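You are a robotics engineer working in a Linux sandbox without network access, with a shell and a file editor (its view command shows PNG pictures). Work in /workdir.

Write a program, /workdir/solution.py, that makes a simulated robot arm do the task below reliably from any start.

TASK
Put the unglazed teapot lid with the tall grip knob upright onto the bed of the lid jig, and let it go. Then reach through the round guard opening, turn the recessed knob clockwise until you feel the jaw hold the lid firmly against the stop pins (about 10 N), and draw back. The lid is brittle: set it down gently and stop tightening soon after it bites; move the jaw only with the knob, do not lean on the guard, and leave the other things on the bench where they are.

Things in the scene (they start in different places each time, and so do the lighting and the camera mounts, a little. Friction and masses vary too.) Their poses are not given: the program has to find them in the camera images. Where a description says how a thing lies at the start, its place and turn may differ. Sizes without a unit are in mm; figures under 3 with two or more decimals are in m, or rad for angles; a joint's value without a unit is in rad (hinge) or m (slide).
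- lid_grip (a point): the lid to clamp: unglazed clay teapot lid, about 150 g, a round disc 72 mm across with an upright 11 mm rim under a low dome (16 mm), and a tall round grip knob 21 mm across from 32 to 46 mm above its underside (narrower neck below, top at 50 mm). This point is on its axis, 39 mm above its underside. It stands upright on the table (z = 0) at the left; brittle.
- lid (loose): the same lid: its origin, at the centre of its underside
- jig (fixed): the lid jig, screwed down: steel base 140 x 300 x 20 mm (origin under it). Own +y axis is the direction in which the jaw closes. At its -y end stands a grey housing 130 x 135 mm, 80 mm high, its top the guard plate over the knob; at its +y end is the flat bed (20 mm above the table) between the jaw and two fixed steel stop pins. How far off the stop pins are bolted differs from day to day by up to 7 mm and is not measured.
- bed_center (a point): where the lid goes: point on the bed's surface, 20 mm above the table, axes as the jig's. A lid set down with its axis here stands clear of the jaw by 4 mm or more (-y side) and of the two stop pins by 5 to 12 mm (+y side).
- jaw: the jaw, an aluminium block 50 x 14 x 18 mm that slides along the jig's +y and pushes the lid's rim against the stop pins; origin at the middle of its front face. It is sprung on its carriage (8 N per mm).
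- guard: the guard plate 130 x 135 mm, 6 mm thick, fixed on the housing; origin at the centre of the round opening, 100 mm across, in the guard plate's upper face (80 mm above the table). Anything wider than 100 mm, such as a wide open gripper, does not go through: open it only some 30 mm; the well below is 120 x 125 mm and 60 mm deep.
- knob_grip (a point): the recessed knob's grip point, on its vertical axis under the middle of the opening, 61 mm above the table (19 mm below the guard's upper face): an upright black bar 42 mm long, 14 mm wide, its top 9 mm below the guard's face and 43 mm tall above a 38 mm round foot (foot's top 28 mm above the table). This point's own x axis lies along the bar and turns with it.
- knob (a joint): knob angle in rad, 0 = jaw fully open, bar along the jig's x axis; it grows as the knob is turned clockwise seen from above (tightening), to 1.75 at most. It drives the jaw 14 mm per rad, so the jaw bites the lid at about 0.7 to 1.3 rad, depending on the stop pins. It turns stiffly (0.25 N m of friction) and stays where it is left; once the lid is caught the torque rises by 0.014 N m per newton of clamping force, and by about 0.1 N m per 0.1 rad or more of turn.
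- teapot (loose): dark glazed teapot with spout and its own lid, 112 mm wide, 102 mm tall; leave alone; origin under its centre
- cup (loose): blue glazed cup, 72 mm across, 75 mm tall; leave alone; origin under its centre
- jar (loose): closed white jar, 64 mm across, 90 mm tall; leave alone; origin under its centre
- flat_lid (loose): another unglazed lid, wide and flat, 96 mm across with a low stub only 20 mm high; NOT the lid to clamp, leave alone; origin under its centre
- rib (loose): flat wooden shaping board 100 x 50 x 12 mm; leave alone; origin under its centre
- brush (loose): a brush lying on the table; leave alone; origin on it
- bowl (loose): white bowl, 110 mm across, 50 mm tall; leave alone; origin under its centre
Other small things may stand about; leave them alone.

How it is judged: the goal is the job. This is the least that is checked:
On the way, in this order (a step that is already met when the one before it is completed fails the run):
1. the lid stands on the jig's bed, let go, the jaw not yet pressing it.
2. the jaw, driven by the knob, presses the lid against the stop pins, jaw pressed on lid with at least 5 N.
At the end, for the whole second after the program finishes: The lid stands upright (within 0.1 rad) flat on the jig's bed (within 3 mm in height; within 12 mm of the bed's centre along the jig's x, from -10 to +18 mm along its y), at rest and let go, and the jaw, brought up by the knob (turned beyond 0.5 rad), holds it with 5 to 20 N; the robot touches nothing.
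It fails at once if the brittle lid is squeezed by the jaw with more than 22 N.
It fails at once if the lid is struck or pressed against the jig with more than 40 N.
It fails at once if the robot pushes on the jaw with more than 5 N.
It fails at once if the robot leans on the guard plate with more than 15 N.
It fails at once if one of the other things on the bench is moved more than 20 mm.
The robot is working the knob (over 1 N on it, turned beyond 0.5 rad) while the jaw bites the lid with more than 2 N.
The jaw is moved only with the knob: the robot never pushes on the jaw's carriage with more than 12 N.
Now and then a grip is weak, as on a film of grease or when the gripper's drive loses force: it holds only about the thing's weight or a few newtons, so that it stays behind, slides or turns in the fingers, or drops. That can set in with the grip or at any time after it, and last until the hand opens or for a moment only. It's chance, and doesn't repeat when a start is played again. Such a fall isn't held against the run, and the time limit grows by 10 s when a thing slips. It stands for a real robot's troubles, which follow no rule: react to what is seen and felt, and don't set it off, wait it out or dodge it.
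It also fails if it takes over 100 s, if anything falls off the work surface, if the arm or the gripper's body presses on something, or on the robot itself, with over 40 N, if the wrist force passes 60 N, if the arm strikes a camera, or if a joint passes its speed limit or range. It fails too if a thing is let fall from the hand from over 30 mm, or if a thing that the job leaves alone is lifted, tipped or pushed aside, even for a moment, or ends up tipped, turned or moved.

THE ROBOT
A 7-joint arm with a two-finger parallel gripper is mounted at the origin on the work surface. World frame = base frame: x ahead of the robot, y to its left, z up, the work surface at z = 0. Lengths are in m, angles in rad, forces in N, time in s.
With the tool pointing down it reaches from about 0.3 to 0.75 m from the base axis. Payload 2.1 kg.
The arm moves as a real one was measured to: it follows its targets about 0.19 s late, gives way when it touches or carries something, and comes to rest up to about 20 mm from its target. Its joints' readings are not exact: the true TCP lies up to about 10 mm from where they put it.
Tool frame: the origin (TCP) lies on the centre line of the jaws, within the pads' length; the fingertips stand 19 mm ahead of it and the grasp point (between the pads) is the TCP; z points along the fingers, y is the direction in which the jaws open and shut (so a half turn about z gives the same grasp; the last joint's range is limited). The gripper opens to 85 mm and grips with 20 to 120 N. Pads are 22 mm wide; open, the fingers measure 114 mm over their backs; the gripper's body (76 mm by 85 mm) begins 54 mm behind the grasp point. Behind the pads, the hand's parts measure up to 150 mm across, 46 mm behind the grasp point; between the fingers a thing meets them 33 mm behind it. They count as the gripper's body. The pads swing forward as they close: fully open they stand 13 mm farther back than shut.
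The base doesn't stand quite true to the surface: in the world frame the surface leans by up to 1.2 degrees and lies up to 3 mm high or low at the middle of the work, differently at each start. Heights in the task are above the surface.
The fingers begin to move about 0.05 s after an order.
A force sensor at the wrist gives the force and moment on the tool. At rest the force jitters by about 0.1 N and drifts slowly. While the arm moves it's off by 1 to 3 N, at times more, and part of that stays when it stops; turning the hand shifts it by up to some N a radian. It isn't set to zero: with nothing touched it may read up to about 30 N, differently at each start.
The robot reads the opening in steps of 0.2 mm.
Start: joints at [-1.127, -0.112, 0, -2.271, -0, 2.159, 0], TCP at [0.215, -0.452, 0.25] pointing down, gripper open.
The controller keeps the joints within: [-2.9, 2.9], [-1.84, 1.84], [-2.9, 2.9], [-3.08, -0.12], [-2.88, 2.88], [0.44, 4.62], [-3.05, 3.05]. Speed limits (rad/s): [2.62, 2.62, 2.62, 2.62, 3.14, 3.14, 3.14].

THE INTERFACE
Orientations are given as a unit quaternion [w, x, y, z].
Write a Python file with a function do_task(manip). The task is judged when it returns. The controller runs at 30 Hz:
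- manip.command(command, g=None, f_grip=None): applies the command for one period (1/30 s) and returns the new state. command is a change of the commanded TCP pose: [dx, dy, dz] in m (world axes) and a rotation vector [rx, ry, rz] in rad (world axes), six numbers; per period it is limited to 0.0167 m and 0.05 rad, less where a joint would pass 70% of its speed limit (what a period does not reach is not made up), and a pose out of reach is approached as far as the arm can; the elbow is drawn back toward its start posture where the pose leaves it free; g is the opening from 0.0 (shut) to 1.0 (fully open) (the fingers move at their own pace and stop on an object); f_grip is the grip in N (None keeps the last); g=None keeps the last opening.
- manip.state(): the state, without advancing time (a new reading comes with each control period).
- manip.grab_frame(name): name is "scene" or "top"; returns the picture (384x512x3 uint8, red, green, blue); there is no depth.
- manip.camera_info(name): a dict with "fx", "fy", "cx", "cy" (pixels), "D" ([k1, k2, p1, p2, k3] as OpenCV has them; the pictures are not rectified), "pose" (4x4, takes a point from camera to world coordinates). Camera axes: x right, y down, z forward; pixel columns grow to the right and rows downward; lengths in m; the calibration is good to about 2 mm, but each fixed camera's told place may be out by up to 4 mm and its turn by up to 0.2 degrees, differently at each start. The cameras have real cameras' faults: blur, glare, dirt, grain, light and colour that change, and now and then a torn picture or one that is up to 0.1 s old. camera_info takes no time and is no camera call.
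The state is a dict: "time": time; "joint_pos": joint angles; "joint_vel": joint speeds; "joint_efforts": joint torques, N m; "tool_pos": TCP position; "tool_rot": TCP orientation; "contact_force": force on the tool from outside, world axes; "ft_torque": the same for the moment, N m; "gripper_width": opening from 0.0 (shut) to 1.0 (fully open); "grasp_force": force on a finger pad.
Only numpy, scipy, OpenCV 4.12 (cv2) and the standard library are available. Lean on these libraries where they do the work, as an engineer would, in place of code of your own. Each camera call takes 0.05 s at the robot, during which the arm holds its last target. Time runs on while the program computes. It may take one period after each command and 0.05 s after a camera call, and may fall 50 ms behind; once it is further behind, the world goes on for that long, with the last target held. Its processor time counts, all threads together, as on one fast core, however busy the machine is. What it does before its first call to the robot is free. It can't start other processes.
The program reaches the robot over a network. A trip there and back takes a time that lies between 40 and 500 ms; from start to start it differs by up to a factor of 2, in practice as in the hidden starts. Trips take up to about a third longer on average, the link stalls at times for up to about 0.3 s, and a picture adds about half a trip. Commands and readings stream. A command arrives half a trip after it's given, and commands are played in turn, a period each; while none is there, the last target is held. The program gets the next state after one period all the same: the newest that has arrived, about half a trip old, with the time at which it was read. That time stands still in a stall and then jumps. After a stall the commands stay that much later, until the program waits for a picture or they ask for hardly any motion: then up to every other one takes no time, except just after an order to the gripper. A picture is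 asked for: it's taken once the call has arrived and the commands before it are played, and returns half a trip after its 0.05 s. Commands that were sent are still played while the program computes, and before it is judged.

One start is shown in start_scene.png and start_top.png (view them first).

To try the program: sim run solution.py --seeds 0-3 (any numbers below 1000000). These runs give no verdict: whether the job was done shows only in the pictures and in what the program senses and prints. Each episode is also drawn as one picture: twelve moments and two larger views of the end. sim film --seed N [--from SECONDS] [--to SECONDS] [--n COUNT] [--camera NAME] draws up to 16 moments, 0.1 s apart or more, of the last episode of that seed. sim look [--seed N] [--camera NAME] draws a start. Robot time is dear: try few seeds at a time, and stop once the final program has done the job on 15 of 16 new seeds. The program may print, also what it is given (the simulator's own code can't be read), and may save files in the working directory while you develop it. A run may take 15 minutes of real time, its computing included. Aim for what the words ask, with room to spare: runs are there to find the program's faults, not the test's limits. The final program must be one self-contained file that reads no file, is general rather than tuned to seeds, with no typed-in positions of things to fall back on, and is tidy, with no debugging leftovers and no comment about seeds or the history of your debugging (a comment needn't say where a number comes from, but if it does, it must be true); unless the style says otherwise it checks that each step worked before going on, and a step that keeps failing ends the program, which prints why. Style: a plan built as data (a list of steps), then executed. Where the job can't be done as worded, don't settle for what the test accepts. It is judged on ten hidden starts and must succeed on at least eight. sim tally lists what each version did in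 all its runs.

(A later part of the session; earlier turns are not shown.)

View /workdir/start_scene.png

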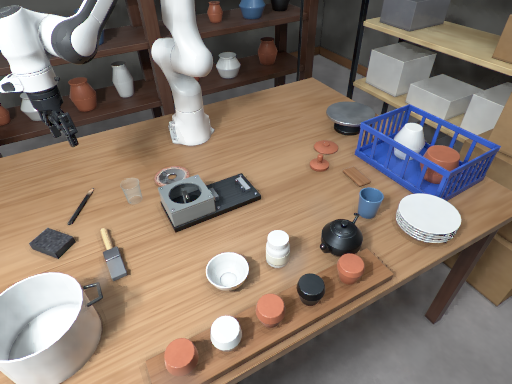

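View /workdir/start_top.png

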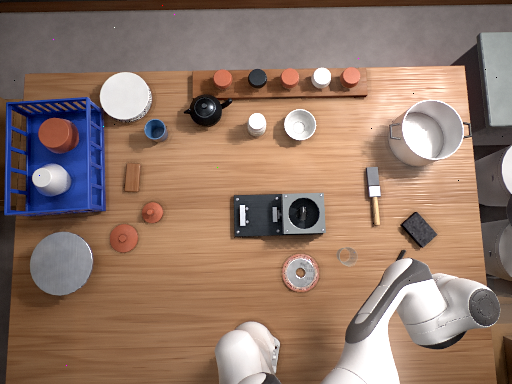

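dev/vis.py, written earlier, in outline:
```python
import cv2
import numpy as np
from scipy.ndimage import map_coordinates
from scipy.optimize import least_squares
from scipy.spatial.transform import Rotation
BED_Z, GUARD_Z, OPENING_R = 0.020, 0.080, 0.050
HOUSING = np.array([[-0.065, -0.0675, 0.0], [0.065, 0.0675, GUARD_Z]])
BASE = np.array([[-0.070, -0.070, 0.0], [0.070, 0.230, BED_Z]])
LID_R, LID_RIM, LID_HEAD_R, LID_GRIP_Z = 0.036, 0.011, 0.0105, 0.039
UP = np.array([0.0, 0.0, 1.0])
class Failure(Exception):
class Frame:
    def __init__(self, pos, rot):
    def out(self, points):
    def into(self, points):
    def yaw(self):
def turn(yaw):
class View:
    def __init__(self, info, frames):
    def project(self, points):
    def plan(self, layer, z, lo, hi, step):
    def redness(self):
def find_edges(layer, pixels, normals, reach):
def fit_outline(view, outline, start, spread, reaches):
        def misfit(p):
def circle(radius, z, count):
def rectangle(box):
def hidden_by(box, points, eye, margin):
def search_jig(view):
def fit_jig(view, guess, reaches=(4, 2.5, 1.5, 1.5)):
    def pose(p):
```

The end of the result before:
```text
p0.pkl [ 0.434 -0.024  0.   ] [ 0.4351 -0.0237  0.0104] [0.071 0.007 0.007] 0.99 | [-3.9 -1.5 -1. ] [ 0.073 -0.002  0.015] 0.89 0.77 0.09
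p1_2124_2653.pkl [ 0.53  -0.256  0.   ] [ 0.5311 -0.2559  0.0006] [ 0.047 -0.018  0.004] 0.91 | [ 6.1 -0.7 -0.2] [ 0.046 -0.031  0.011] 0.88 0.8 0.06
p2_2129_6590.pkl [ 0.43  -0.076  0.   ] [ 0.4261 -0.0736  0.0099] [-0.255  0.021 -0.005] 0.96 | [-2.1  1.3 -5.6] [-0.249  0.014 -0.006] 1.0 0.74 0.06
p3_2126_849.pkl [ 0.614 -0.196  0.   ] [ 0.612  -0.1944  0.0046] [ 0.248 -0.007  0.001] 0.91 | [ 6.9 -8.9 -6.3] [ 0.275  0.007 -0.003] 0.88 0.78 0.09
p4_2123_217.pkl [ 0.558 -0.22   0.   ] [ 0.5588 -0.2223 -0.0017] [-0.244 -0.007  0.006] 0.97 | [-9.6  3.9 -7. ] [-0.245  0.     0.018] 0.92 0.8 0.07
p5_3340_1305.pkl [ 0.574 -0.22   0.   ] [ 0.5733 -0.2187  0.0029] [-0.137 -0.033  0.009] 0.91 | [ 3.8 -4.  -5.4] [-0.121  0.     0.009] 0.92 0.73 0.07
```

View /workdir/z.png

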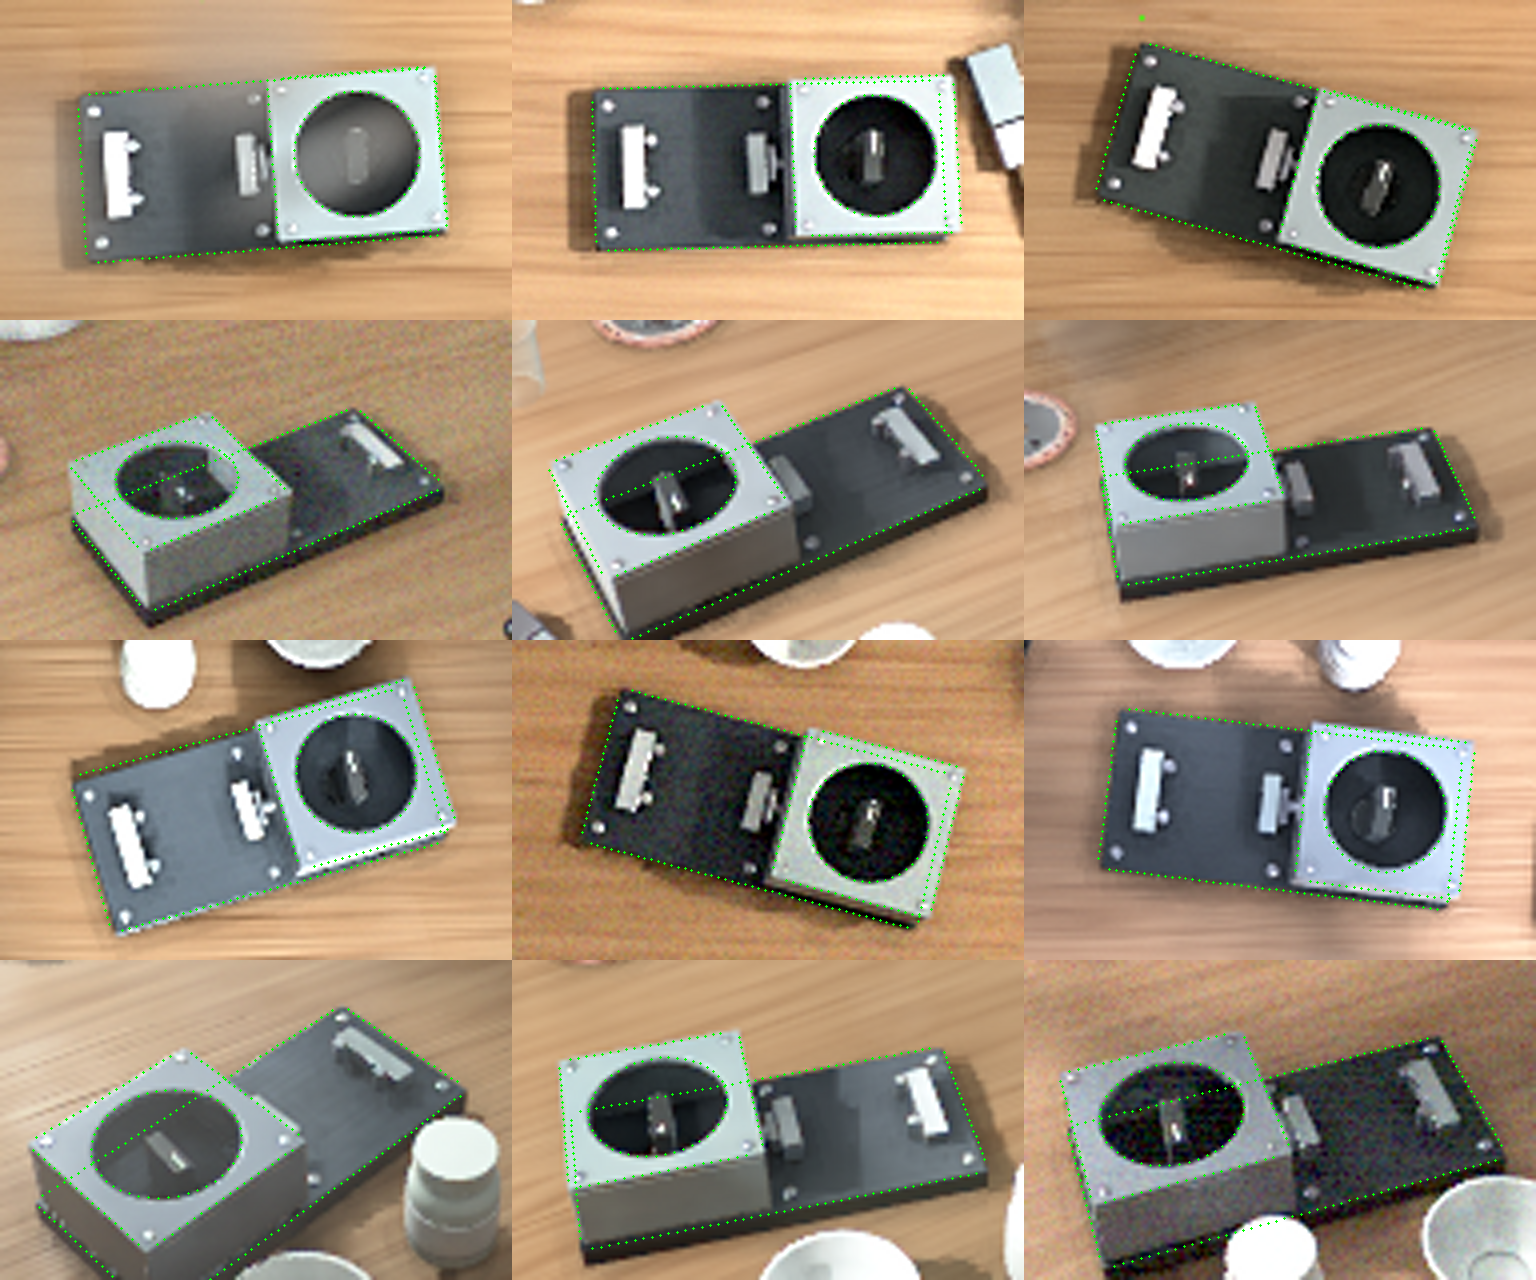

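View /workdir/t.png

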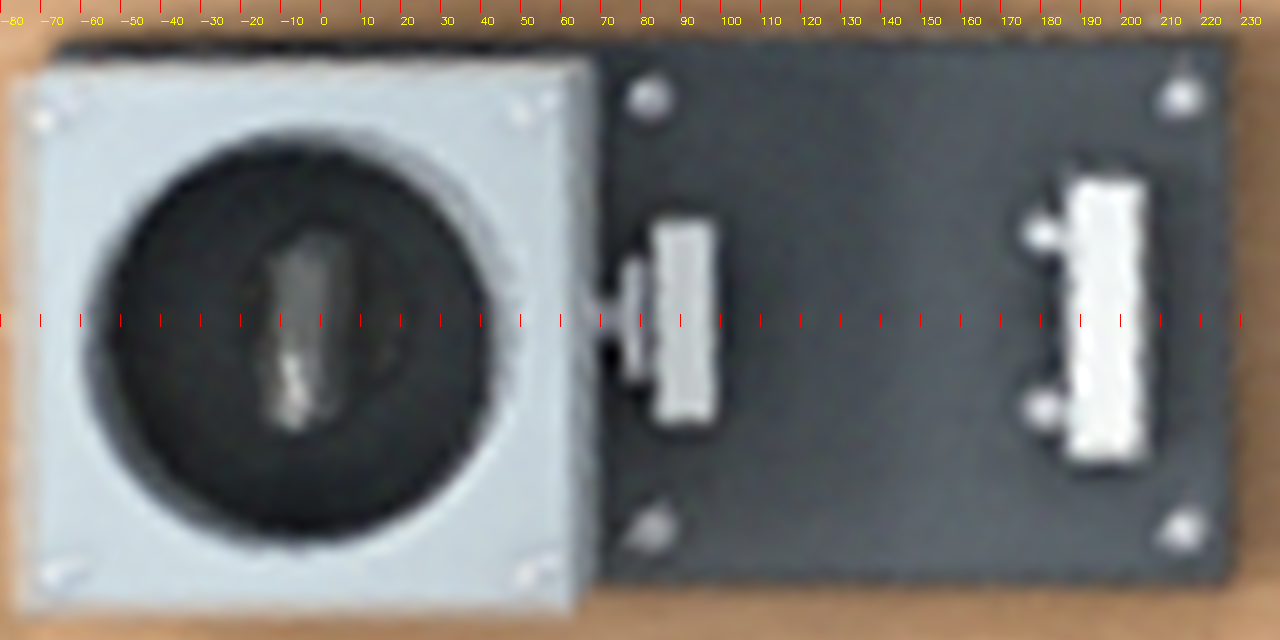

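```bash
cd /workdir/dev; cat > t2.py <<'E'
from vis import *
import vis,pickle,glob,time
# per-edge offsets (mm) after the fit, with different layers
for lay in ('red','chroma'):
  print(lay)
  for f in sorted(glob.glob('p[0-9]*.pkl')):
    d=pickle.load(open(f,'rb'))
    T=View(d['top_i'],d['top'][:3]);S=View(d['scene_i'],d['scene'][:3])
    g=search_jig(T);jt,q=fit_jig(T,g);js,q2=fit_jig(S,jt)
    out=''
    for V,j in((T,jt),(S,js)):
        eye=j.into(V.eye);im=V.image
        base,bo=rectangle(BASE);base[np.sum((eye - base) * bo, axis=1) > 0, 2] = 0.0
        pl,po=rectangle(HOUSING);h,ho=circle(.05,.08,48)
        for L,P,O,v in((-im[...,0] if lay=='red' else im[...,2]-im[...,0],base,bo,~hidden_by(HOUSING,base,eye,.004)),(im[...,2],pl,po,np.ones(len(pl),bool)),(-im[...,2],h,ho,np.ones(48,bool))):
            px=V.project(j.out(P));n=V.project(j.out(P+1e-3*O))-px;t=V.project(j.out(P+1e-3*np.cross(UP,O)))-px
            nn=t[:,::-1]*[1,-1];nn/=np.linalg.norm(nn,axis=1,keepdims=True);k=np.sum(nn*n,1);nn*=np.sign(k)[:,None]
            o,s=find_edges(L,px,nn,2.5);o/=abs(k)
            for e in([-1,0],[1,0],[0,-1],[0,1]):
                m=(O[:,:2]@e>.9)&v
                out+='%5.1f'%np.median(o[m]) if m.sum()>2 else '    -'
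            out+=' |'
        out+='|'
    print(out)
E
python3 t2.py
cat > t3.py <<'E'
from vis import *
import pickle,glob
rows=[]
for f in sorted(glob.glob('p[0-9]*.pkl')):
    d=pickle.load(open(f,'rb'))
    T=View(d['top_i'],d['top'][:3]);S=View(d['scene_i'],d['scene'][:3]);r=[]
    for V in(T,S):
        c=V.project(np.array([.55,.28,0])).astype(int)-[43,48]
        cr=lambda a:cv2.resize(a[c[1]:c[1]+96,c[0]:c[0]+86],None,fx=3,fy=3,interpolation=cv2.INTER_CUBIC).clip(0,255).astype('u1')
        r+=[cr(V.image),cr(np.dstack([V.redness()*700]*3))]
    rows.append(np.vstack(r))
cv2.imwrite('../z.png',np.hstack(rows)[...,::-1])
E
python3 t3.py
```

View /workdir/z.png

```text
red
  0.5  0.9    -  0.2 | -0.3 -0.3 -0.2  0.1 | -0.2 -0.2  0.0 -0.6 || -1.3 -1.2    - -1.0 |  0.7  0.8 -0.0  1.3 | -2.9  0.5 -0.2 -3.1 ||
 -0.3 -0.1    -  0.3 |  0.3  0.1  0.1  0.4 | -0.0 -0.4 -0.0 -0.6 || -1.2 -1.6    - -1.9 |  0.6  0.9  4.4  2.1 | -1.9  0.8 -2.9 -2.0 ||
  0.7  0.9    - -0.3 | -0.2 -0.3 -0.3  0.2 | -0.4 -0.1  0.0 -1.0 || -1.4 -1.2    - -0.5 |  1.1  0.8  0.8  0.8 | -4.7 -0.2 -0.0 -1.7 ||
 -0.2  1.2    - -0.7 |  3.1  0.9 -0.2 -0.3 | -1.5 -0.2 -0.7 -0.2 || -1.2 -0.9    - -0.8 |  1.2  0.3  0.5  1.0 |  0.5  0.7  0.7 -0.2 ||
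 -0.3 -0.3    -  0.6 | -0.1 -0.1  0.3  1.1 |  0.0 -0.3  0.2 -0.9 || -1.3 -1.0    -  0.8 |  1.1  0.6  0.7  0.7 | -2.5  0.4 -0.2 -0.8 ||
 -0.9 -0.8    - -1.3 |  4.1  1.3  0.0  0.4 | -3.0  0.3 -0.3 -0.9 || -1.0 -0.9    - -0.9 |  1.1  0.4  0.8  0.8 | -0.8  0.4 -0.3 -0.8 ||
chroma
 -0.8 -0.2    - -1.4 | -0.3 -0.3 -0.2  0.1 | -0.2 -0.2  0.0 -0.6 || -1.6 -1.3    - -1.4 |  0.7  0.8 -0.0  1.3 | -2.9  0.5 -0.2 -3.1 ||
 -0.8 -0.5    - -0.8 |  0.3  0.1  0.1  0.4 | -0.0 -0.4 -0.0 -0.6 || -1.3 -1.7    - -2.0 |  0.6  0.9  4.4  2.1 | -1.9  0.8 -2.9 -2.0 ||
 -1.3  0.0    - -2.1 | -0.2 -0.3 -0.3  0.2 | -0.4 -0.1  0.0 -1.0 || -1.6 -1.9    - -0.5 |  1.1  0.8  0.8  0.8 | -4.7 -0.2 -0.0 -1.7 ||
  0.4 -3.8    - -2.2 |  3.1  0.9 -0.2 -0.3 | -1.5 -0.2 -0.7 -0.2 || -0.6 -1.0    - -0.9 |  1.2  0.3  0.5  1.0 |  0.5  0.7  0.7 -0.2 ||
 -1.5 -0.5    - -0.3 | -0.1 -0.1  0.3  1.1 |  0.0 -0.3  0.2 -0.9 || -1.6 -1.4    - -0.5 |  1.1  0.6  0.7  0.7 | -2.5  0.4 -0.2 -0.8 ||
 -2.1 -1.3    - -2.0 |  4.1  1.3  0.0  0.4 | -3.0  0.3 -0.3 -0.9 || -1.0 -0.9    - -1.1 |  1.1  0.4  0.8  0.8 | -0.8  0.4 -0.3 -0.8 ||
```

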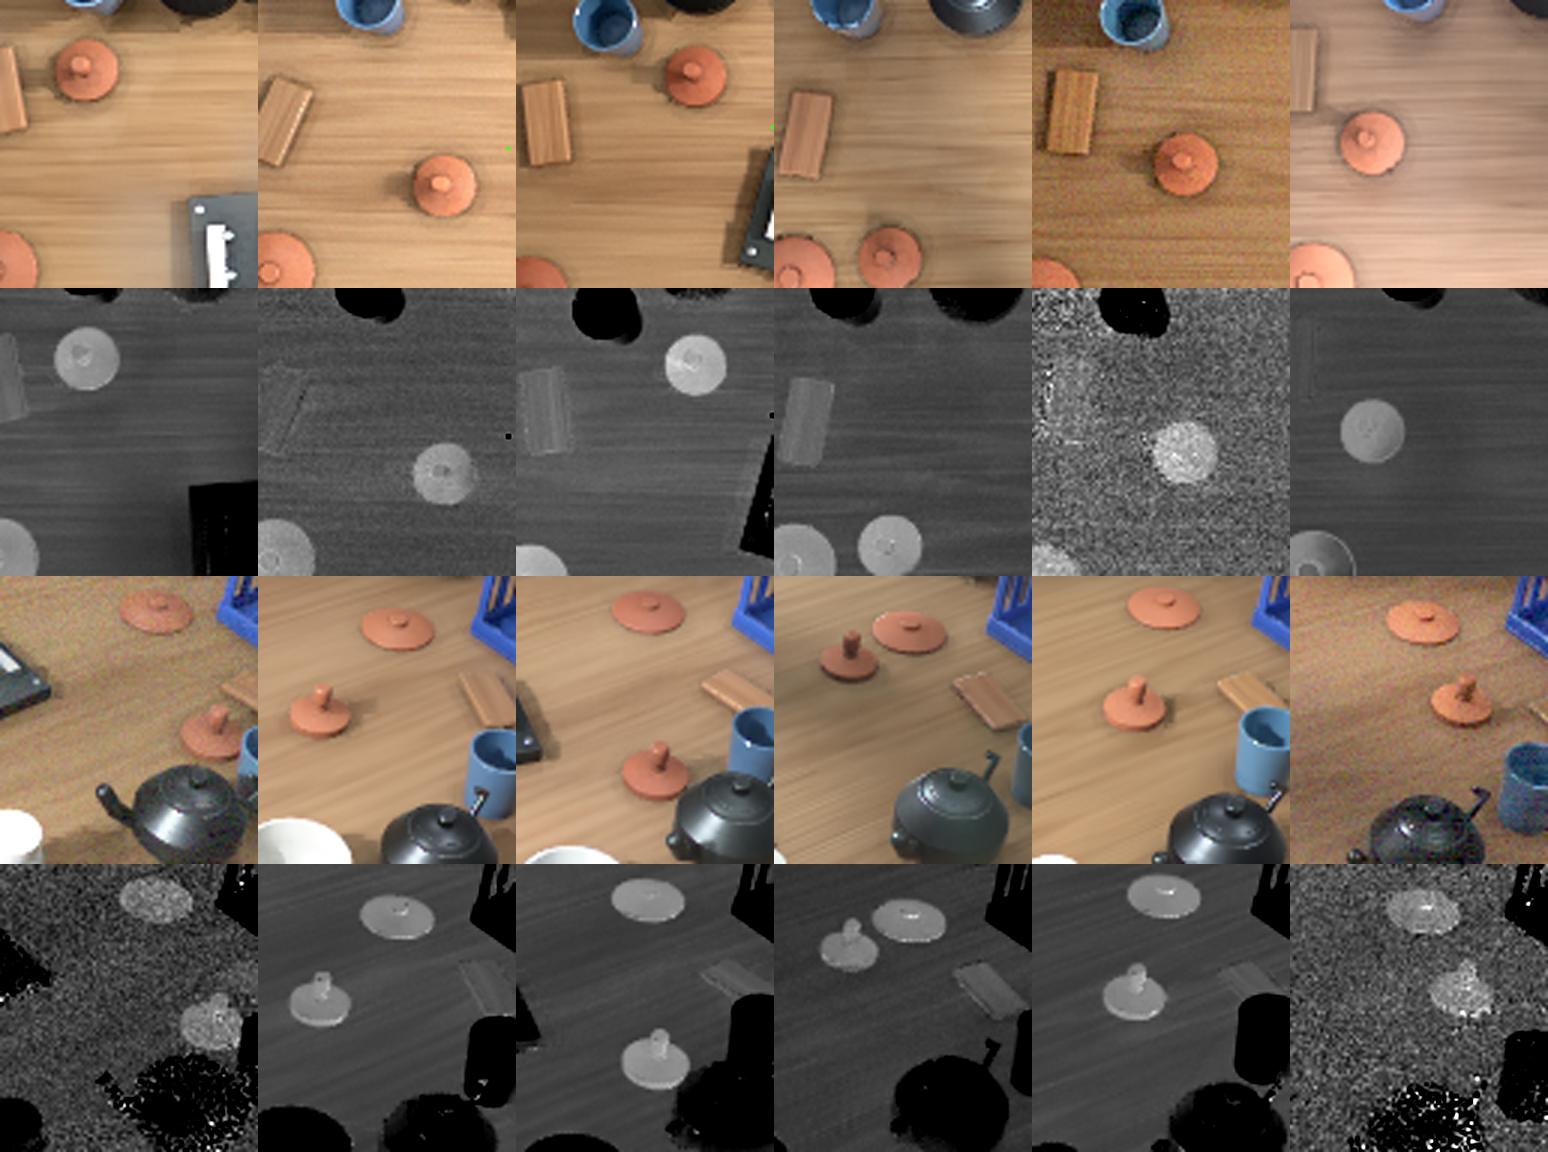

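```bash
cd /workdir/dev; cat >> vis.py <<'E'


def search_lid(view, z=0.006):
    """Rough place of the lid: a red disc of its size, within the arm's reach."""
    step = 0.003
    redness, points = view.plan(view.redness(), z, (0.15, -0.55), (0.85, 0.6), step)
    n = int(0.05 / step)
    u, v = np.mgrid[-n:n + 1, -n:n + 1] * step
    radius, sector = np.hypot(u, v), (np.arctan2(v, u) / (2 * np.pi) * 8 + 8).astype(int) % 8

    def mean(mask):
        return cv2.filter2D(redness, -1, (mask / mask.sum()).astype(np.float32))

    wood = np.median(redness)
    redness = np.maximum(redness, wood)
    inner, outer = (radius > 0.018) & (radius < LID_R - 0.002), (radius > LID_R + 0.003) & (radius < 0.047)
    contrast = np.sort([mean(inner & (sector == k)) - mean(outer & (sector == k)) for k in range(8)], axis=0)
    score = contrast[:4].mean(axis=0) * (np.hypot(points[..., 0], points[..., 1]) < 0.78)
    at = np.unravel_index(score.argmax(), score.shape)
    return points[at] * [1, 1, 0], score[at]


def fit_lid(view, guess, layer, visible=None, reaches=(3, 1.5, 1.5)):
    """Centre of the upright lid's underside, at the guess's height, from the outline of its rim."""
    rim, outward = circle(LID_R, LID_RIM, 40)
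    rim[outward @ (view.eye - guess) > 0, 2] = 0.0
    seen = np.ones(len(rim), bool) if visible is None else visible(guess + rim)

    def outline(p):
        return [(layer, guess + [p[0], p[1], 0] + rim + p[2] * outward, outward, seen)]

    params, quality = fit_outline(view, outline, np.zeros(3), [0.02, 0.02, 0.0003], reaches)
    return guess + [params[0], params[1], 0], quality
E
cat > t4.py <<'E'
from vis import *
import pickle,glob,time
for f in sorted(glob.glob('p[0-9]*.pkl')):
    d=pickle.load(open(f,'rb'))
    T=View(d['top_i'],d['top'][:3]);S=View(d['scene_i'],d['scene'][:3]);t=time.time()
    g,s=search_lid(T);l,q=fit_lid(T,g,T.redness());l2,q2=fit_lid(S,l,S.redness(),reaches=(5,2,1.5));print(g,round(s,3),l.round(4),q,((l2-l)*1e3).round(1),q2,time.time()-t)
E
python3 t4.py
cat > exp1_tail.py <<'E'
import pickle
def do_task(m):
    log=[];pics={}
    s=m.state();tp=np.array(s['tool_pos']);tr=Rotation.from_quat(s['tool_rot'],scalar_first=True)
    S={'s':s,'tp':tp,'tr':tr,'tag':'','g':1}
    def step(p,r,g=None,f=None):
        d=np.r_[p-S['tp'],(r*S['tr'].inv()).as_rotvec()]
        S['s']=m.command(d,g,f);S['tp']=p.copy();S['tr']=r
        log.append(dict(S['s'],tp=p.copy(),tr=r.as_rotvec(),tag=S['tag']))
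    def down(y): return turn(y)*Rotation.from_rotvec([np.pi,0,0])
    def move(p,r,T):
        p0,r0=S['tp'].copy(),S['tr'];rv=(r*r0.inv()).as_rotvec();n=int(T*30)
        for k in range(1,n+1):
            u=k/n;u=u**3*(10-15*u+6*u*u);step(p0+u*(p-p0),Rotation.from_rotvec(u*rv)*r0)
    def wait(T,g=None,f=None):
        for k in range(int(T*30)): step(S['tp'],S['tr'],g,f)
    def pic(n):
        for c in('top','scene'): pics[n+c]=m.grab_frame(c)
    def rep(n,goal):
        s=S['s'];r=Rotation.from_quat(s['tool_rot'],scalar_first=True)
        print(n,round(s['time'],2),'err',((s['tool_pos']-goal)*1e3).round(1),'rot',(r*S['tr'].inv()).as_rotvec().round(3),'F',s['contact_force'].round(2),s['ft_torque'].round(3),round(s['gripper_width']*85,1),s['grasp_force'])
    T=View(m.camera_info('top'),[m.grab_frame('top') for k in range(2)])
    j,_=fit_jig(T,search_jig(T));l,_=fit_lid(T,search_lid(T)[0],T.redness());print(l,j.pos)
    try:
        S['tag']='go';wait(.1,56/85,20)
        g=l+[0,0,.2];move(g,down(0.8),3.5);wait(1);rep('above',g)
        g=l+[0,0,.09];move(g,down(0.8),1.2);wait(1);rep('low',g)
        S['tag']='fine'
        for k in range(3):
            move(S['tp']+g-S['s']['tool_pos'],S['tr'],.3);wait(.8);rep('corr',g)
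        pic('a')
        S['tag']='ramp'
        for d in([1,0,0],[-1,0,0],[0,1,0],[0,-1,0]):
            for k in range(40): step(S['tp']+np.array(d)*.0002,S['tr'])
        wait(.6);rep('r',g)
        S['tag']='touch';f0=S['s']['contact_force'].copy()
        for k in range(200):
            step(S['tp']-UP*.0005,S['tr'])
            if S['s']['contact_force'][2]-f0[2]>5:break
        rep('touch',l);wait(1);rep('touch',l);pic('b')
        S['tag']='up';move(S['tp']+UP*.02,S['tr'],1);wait(.7);rep('up',l)
        S['tag']='pinch';wait(1.2,23/85,20);rep('pinch',l);wait(1,56/85)
        S['tag']='turn';move(S['tp'],down(-.77),2);wait(.7);rep('turn',l)
        S['tag']='grip';wait(1.2,0,40);rep('grip',l);pic('c')
        S['tag']='lift';move(S['tp']+UP*.08,S['tr'],1.2);wait(1);rep('lift',l)
        g=j.out(np.array([0,.14,.11]));move(g,down(j.yaw),2.5);wait(1);rep('bed',g);pic('d')
    finally:
        pickle.dump((log,pics),open('dev/e1.pk','wb'))
E
cd ..; cat dev/vis.py dev/exp1_tail.py > exp1.py; sim run exp1.py --seeds 3
```

```text
[0.639 0.332 0.   ] 0.092 [0.6382 0.3334 0.    ] 1.0 [-17.2   7.6   0. ] 0.9 0.1752028465270996
[0.504 0.212 0.   ] 0.071 [0.5036 0.2114 0.    ] 0.9 [ 1.5 -0.3  0. ] 1.0 0.1639695167541504
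[0.633 0.224 0.   ] 0.125 [0.6345 0.2237 0.    ] 1.0 [-4.2  5.1  0. ] 0.95 0.15068435668945312
[0.42  0.296 0.   ] 0.109 [0.4186 0.2966 0.    ] 1.0 [ 2.7 -6.7  0. ] 0.95 0.15745830535888672
[0.528 0.254 0.   ] 0.088 [0.5281 0.2541 0.    ] 0.975 [-10.4   3.3   0. ] 1.0 0.15046286582946777
[0.555 0.335 0.   ] 0.073 [0.5559 0.3341 0.    ] 1.0 [-6.   2.3  0. ] 0.975 0.1462695598602295
seed 3: ran (40.06 s, 0.41 s of it while the program computed)
  peaks (forces smoothed over 0.04 s; joint_speed as a share of its limit): {'wrist_N': 10.76, 'joint_speed': 0.41}
  printed:
    [0.5035641  0.21138986 0.        ] [ 0.53107559 -0.2558879   0.00054718]
    above 5.39 err [-3.9 -0.  -2.9] rot [ 0.009 -0.006 -0.022] F [ 1.32 -0.24  0.07] [-0.026  0.036 -0.009] 56.0 0.0
    low 7.58 err [-2.2 -0.3 -2.8] rot [ 0.002  0.014 -0.006] F [ 1.47 -0.44 -0.02] [-0.011  0.006 -0.008] 56.0 0.0
    corr 8.69 err [-1.  -2.1 -3. ] rot [-0.008  0.01  -0.004] F [ 1.43 -0.16 -0.01] [ 0.01   0.012 -0.011] 56.0 0.0
    corr 9.79 err [ 1.4  0.4 -0.9] rot [-0.008  0.003 -0.007] F [ 1.33 -0.31  0.03] [ 0.004  0.03  -0.002] 56.0 0.0
    corr 10.89 err [ 1.2  0.7 -1. ] rot [-0.009  0.003 -0.011] F [ 1.39 -0.41 -0.1 ] [ 0.008  0.021 -0.008] 56.0 0.0
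    r 17.43 err [5.7 3.2 2.6] rot [-0.007 -0.006 -0.012] F [ 1.41 -0.23  0.12] [ 0.011  0.041 -0.004] 56.0 0.0
    touch 22.59 err [-0.4  1.1 31.2] rot [-0.008  0.007 -0.012] F [-0.3  -0.83  5.38] [-0.228  0.482 -0.051] 56.0 2.227311321767047
    touch 23.57 err [-0.4  1.1 31. ] rot [-0.008  0.007 -0.012] F [-1.31 -1.08  7.76] [-0.381  0.727 -0.083] 56.0 3.3757048775441945
    up 25.73 err [-0.1  1.2 31.6] rot [-0.008  0.006 -0.012] F [ 1.3  -0.26  0.36] [-0.005  0.062 -0.009] 56.0 0.08374402812933113
    pinch 26.96 err [ 3.9  2.6 38.5] rot [-0.003 -0.007 -0.012] F [ 1.34 -0.25  1.44] [-0.044  0.022 -0.005] 23.1 2.742298291341285
    turn 30.65 err [ 4.5  2.1 39. ] rot [-0.004 -0.011  0.018] F [ 2.6  -0.08  0.33] [ 0.046 -0.042  0.016] 56.0 0.0
    grip 31.83 err [ 3.9  2.5 38.9] rot [ 0.001 -0.007  0.014] F [2.78 0.04 4.06] [ 0.116 -0.229  0.022] 19.5 47.49768702095935
    lift 34.58 err [  3.9   4.3 109.7] rot [ 0.007 -0.007  0.015] F [ 2.59  0.15 -1.55] [ 0.021 -0.063  0.017] 19.5 45.932410797831835
    bed 38.08 err [-7.2  2.1 -3.2] rot [-0.007  0.009 -0.015] F [ 1.98  0.08 -1.53] [ 0.022 -0.028  0.003] 19.5 45.93733876361512
seed 3 drawn, picture: /workdir/pics/film_7_3.png
1 run
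```

```bash
cd /workdir/dev; python3 -c "import matplotlib; print(matplotlib.__version__)"; cat > pl.py <<'E'
import cv2,numpy as np
def plot(panels,fn,W=1500,H=230):
    out=[]
    for title,t,ys in panels:
        im=np.full((H,W,3),255,'u1');ys=np.array(ys,float).reshape(len(t),-1);t=np.array(t)
        lo,hi=ys.min(),ys.max()+1e-9;X=lambda a:60+(a-t.min())/(np.ptp(t))*(W-70);Y=lambda a:H-18-(a-lo)/(hi-lo)*(H-30)
        for v in np.linspace(lo,hi,7): cv2.line(im,(60,int(Y(v))),(W,int(Y(v))),(225,)*3);cv2.putText(im,'%.3g'%v,(0,int(Y(v))+4),0,.4,(0,0,0))
        for v in np.linspace(t.min(),t.max(),16): cv2.line(im,(int(X(v)),0),(int(X(v)),H-15),(225,)*3);cv2.putText(im,'%.2f'%v,(int(X(v))-15,H-3),0,.4,(0,0,0))
        for k,c in zip(range(ys.shape[1]),[(0,0,220),(0,160,0),(220,0,0),(0,150,220),(160,0,160),(0,0,0),(200,200,0)]):
            cv2.polylines(im,[np.c_[X(t),Y(ys[:,k])].astype('i4')],False,c,1,cv2.LINE_AA)
        cv2.putText(im,title,(70,14),0,.5,(0,0,0));out.append(im)
    cv2.imwrite(fn,np.vstack(out))
E
python3 -c "
from pl import *;import pickle
L,P=pickle.load(open('e1.pk','rb'));A=lambda k:np.array([l[k] for l in L])
t=np.arange(len(L))/30;m=(t>7)&(t<32);c=A('tp')[int(7*30)]
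m2=(t>7)&(t<18)
plot([('meas, target',t[m2],1e3*np.c_[A('tool_pos')-c,A('tp')-c][m2]),('z',t[m],1e3*np.c_[A('tool_pos')[:,2],A('tp')[:,2]][m]),('F',t,A('contact_force')),('M',t,A('ft_torque')),('w',t,np.c_[A('gripper_width')*85,A('grasp_force')]),('age',t,t-A('time'))],'../t.png')
cv2.imwrite('../z.png',np.vstack([np.hstack([cv2.resize(P[k+'scene'][90:260,170:400],None,fx=3,fy=3,interpolation=2) for k in ks]) for ks in('ab','cd')])[...,::-1])
"
```

View /workdir/t.png

View /workdir/z.png

View /workdir/pics/film_7_3.png

```text
Traceback (most recent call last):
  File "<string>", line 1, in <module>
    import matplotlib; print(matplotlib.__version__)
    ^^^^^^^^^^^^^^^^^
ModuleNotFoundError: No module named 'matplotlib'
```

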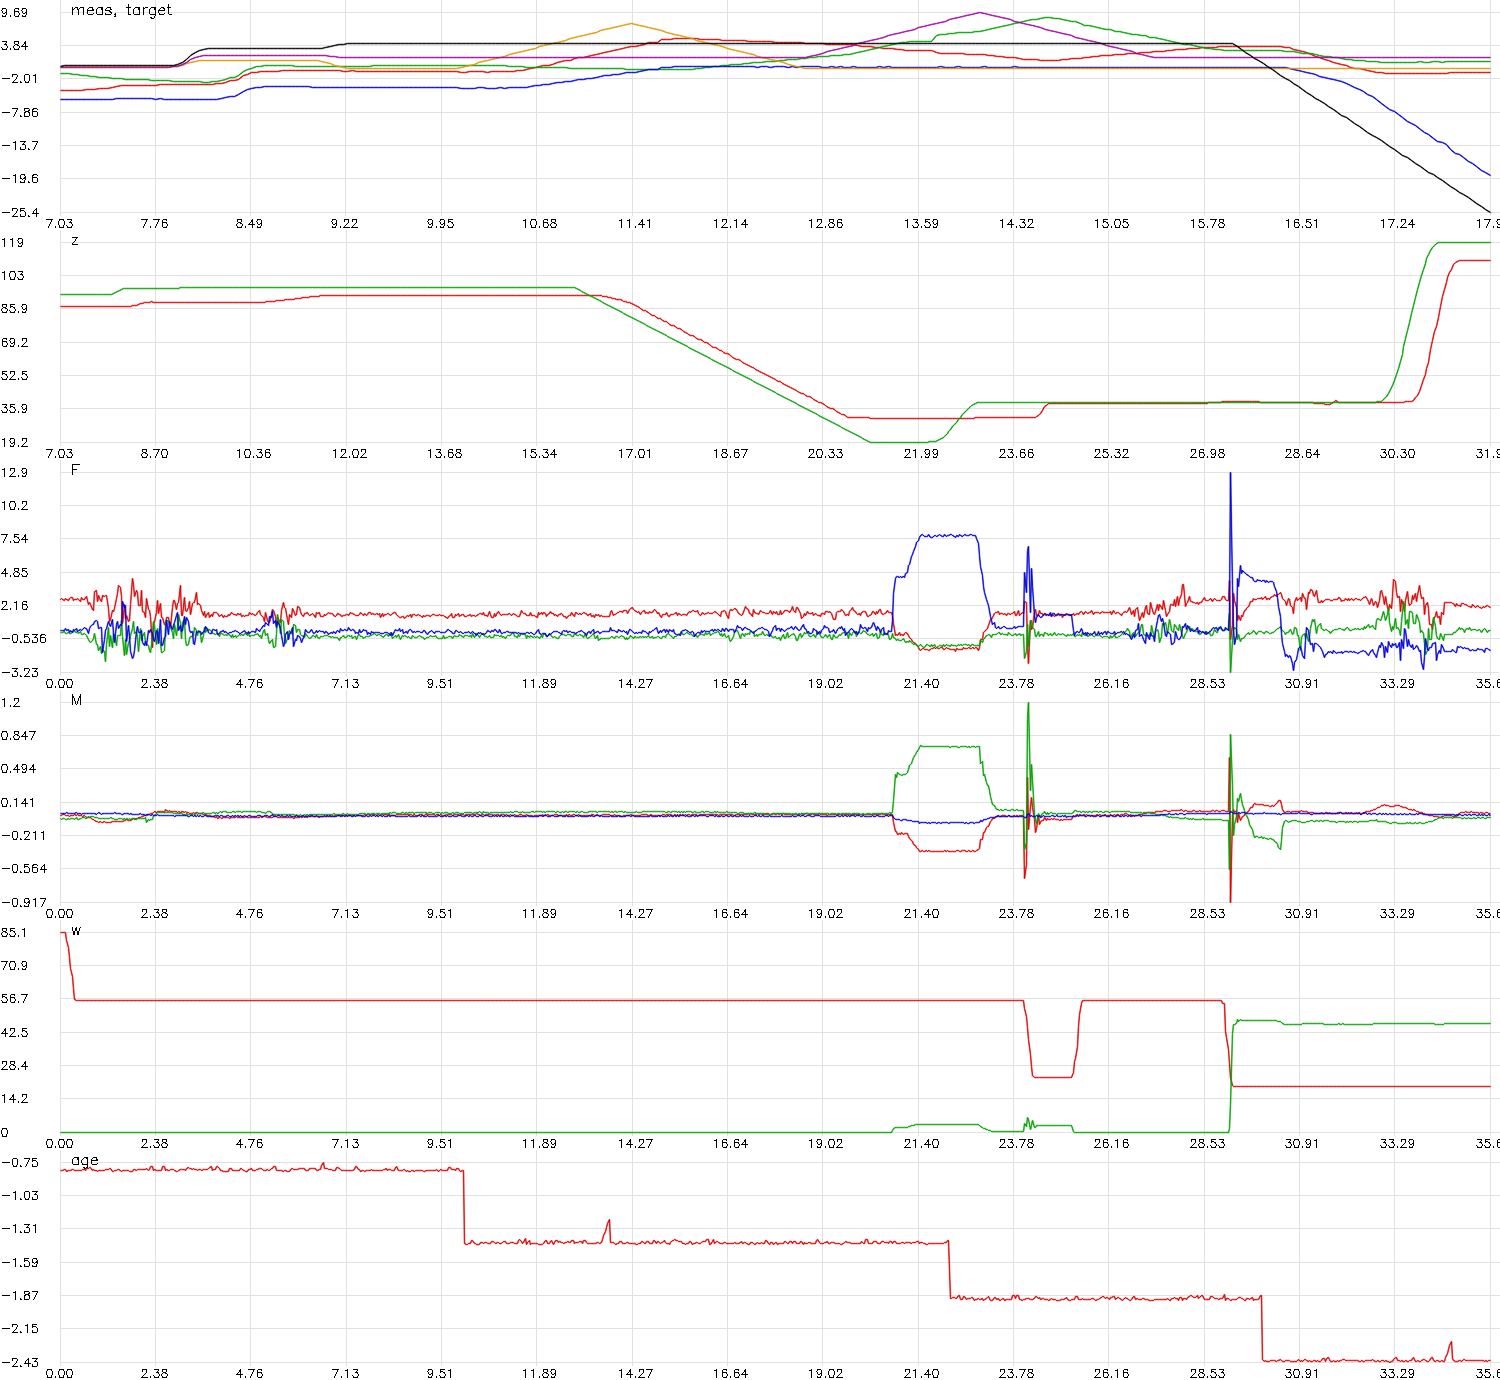

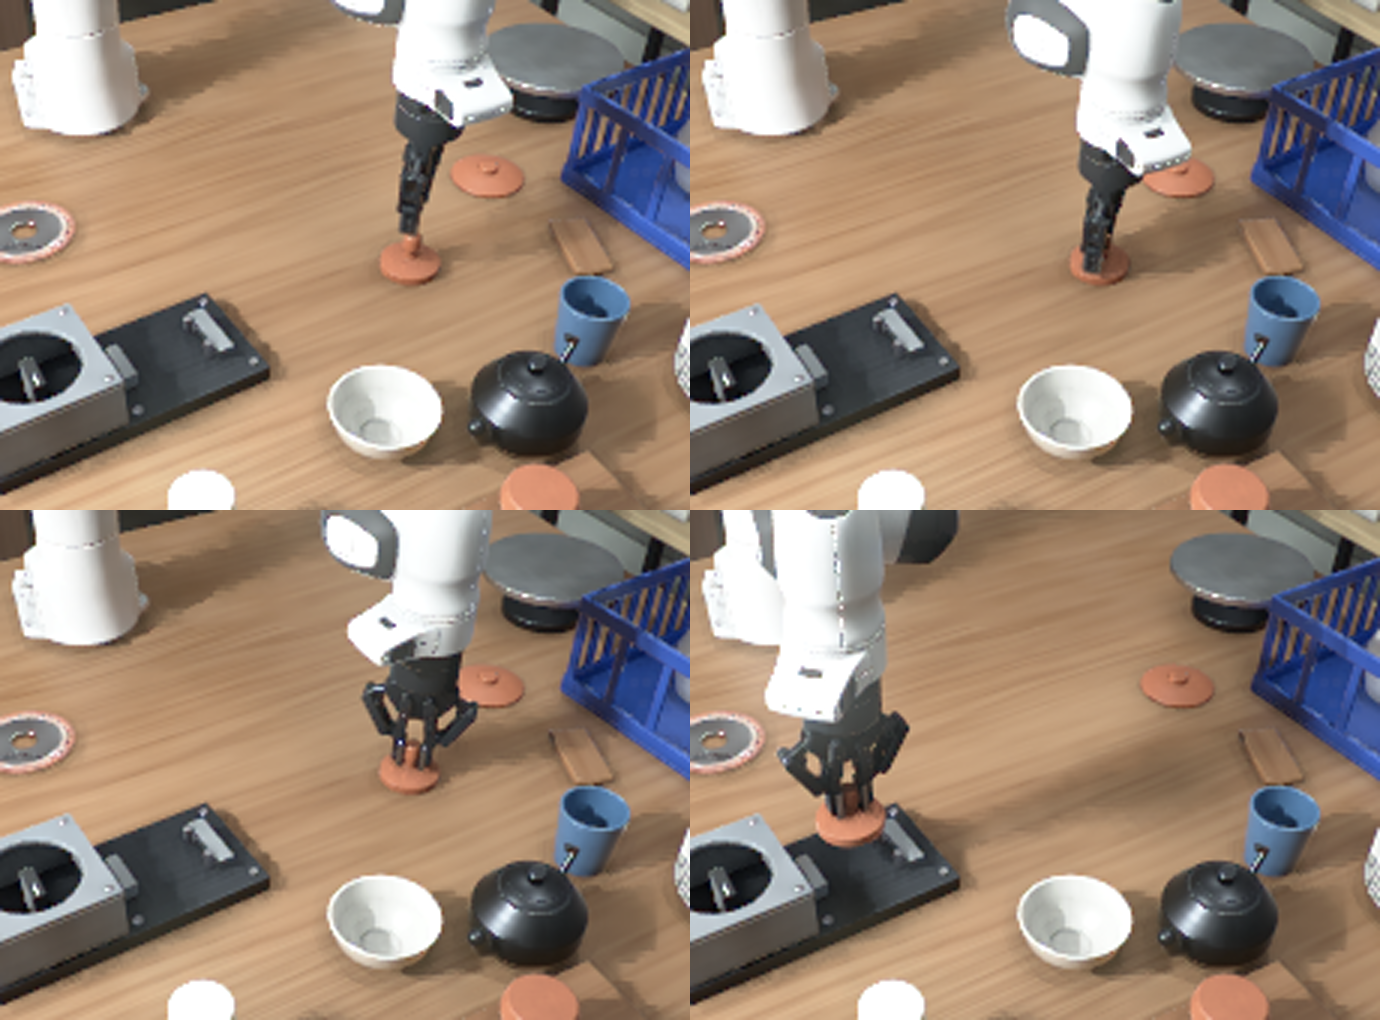

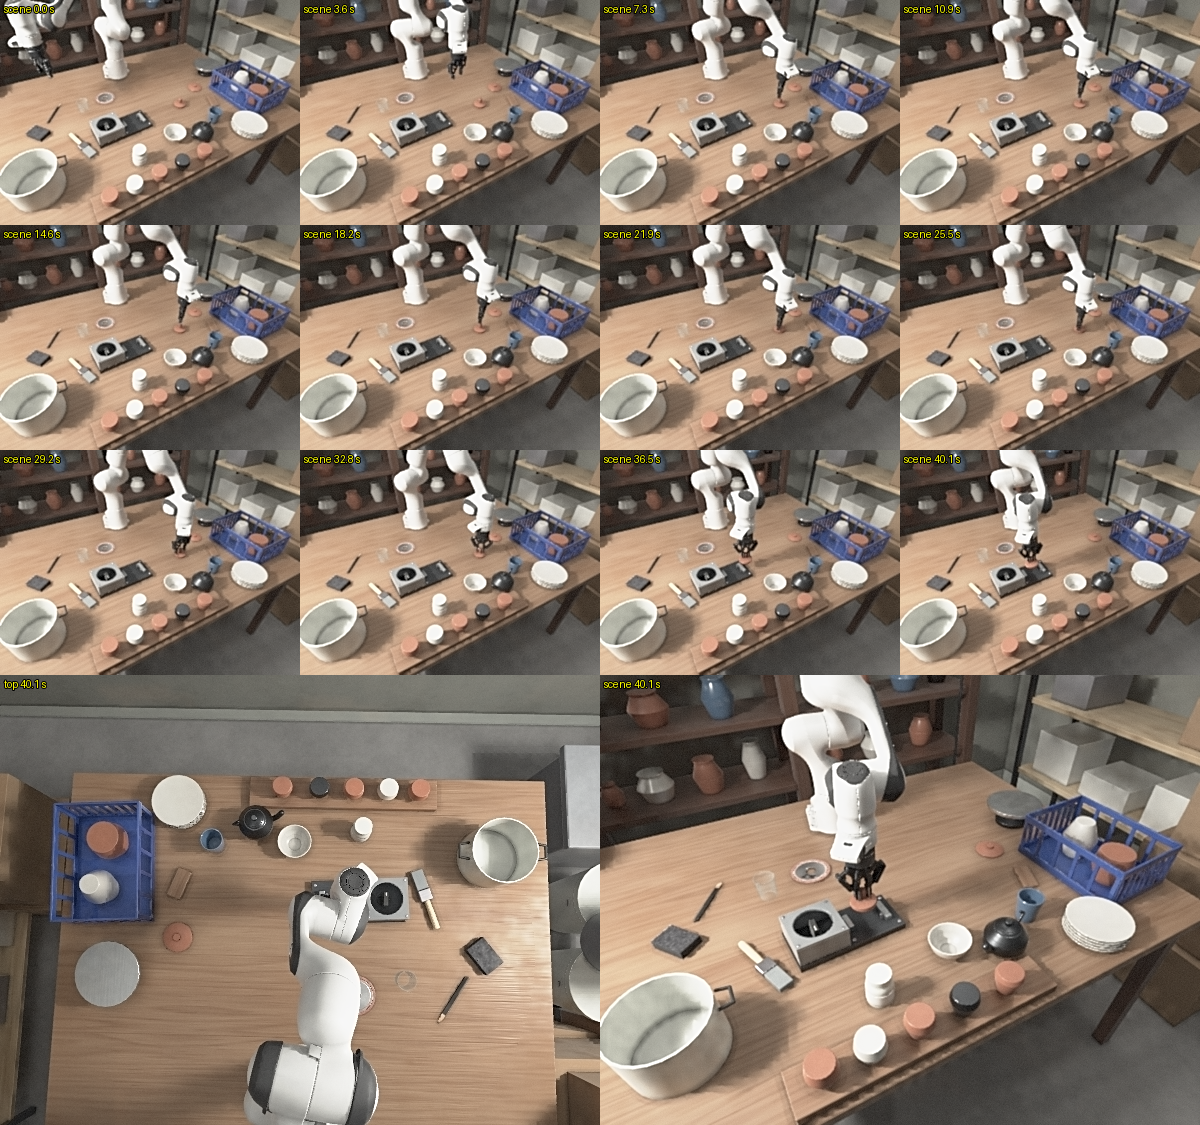

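```bash
cd /workdir/dev; cat > kin.py <<'E'
import numpy as np
from scipy.spatial.transform import Rotation
DH=[(0,.333,0),(0,0,-np.pi/2),(0,.316,np.pi/2),(.0825,0,np.pi/2),(-.0825,.384,-np.pi/2),(0,0,np.pi/2),(.088,.107,np.pi/2)]
def fk(q,L=0.):
    T=np.eye(4);ax=[];o=[]
    for (a,d,al),t in zip(DH,q):
        ca,sa,c,s=np.cos(al),np.sin(al),np.cos(t),np.sin(t)
        T=T@np.array([[c,-s,0,a],[s*ca,c*ca,-sa,-d*sa],[s*sa,c*sa,ca,d*ca],[0,0,0,1]]);ax.append(T[:3,2]);o.append(T[:3,3])
    p=T[:3,3]+L*T[:3,2];ax=np.array(ax)
    return p,T[:3,:3],np.r_[np.cross(ax,p-np.array(o)).T,ax.T]
E
python3 -c "
from kin import *;from pl import *;import pickle
L,P=pickle.load(open('e1.pk','rb'));A=lambda k:np.array([l[k] for l in L])
for i in (0,300,900):
  p,R,J=fk(L[i]['joint_pos']);print(R.T@(L[i]['tool_pos']-p),(Rotation.from_matrix(R).inv()*Rotation.from_quat(L[i]['tool_rot'],scalar_first=True)).as_rotvec())
ln=(R.T@(L[i]['tool_pos']-p))[2]
t=np.arange(len(L))/30;D=[];K=5
for i,l in enumerate(L):
  p,R,J=fk(l['joint_pos'],ln);o=L[max(i-K,0)]
  e=np.r_[o['tp']-l['tool_pos'],(Rotation.from_rotvec(o['tr'])*Rotation.from_quat(l['tool_rot'],scalar_first=True).inv()).as_rotvec()]
  D.append(np.linalg.pinv(J)@e)
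D=np.clip(D,-.03,.03);V=np.clip(A('joint_vel'),-.03,.03)
plot([('j%d lead, vel'%(k+1),t,np.c_[D[:,k],V[:,k]]) for k in range(7)],'../t.png',H=200)
"
```

View /workdir/t.png

```text
[ 3.96817995e-17 -6.45401307e-16  1.54400000e-01] [ 1.78654834e-15  1.19479079e-16 -3.57659662e-18]
[ 3.49980461e-16 -4.92986728e-16  1.54400000e-01] [1.63671160e-15 6.66133815e-16 4.38325998e-16]
[-4.77591057e-16 -2.41451824e-16  1.54400000e-01] [ 6.12357387e-16 -1.57100895e-15  2.27057346e-16]
```

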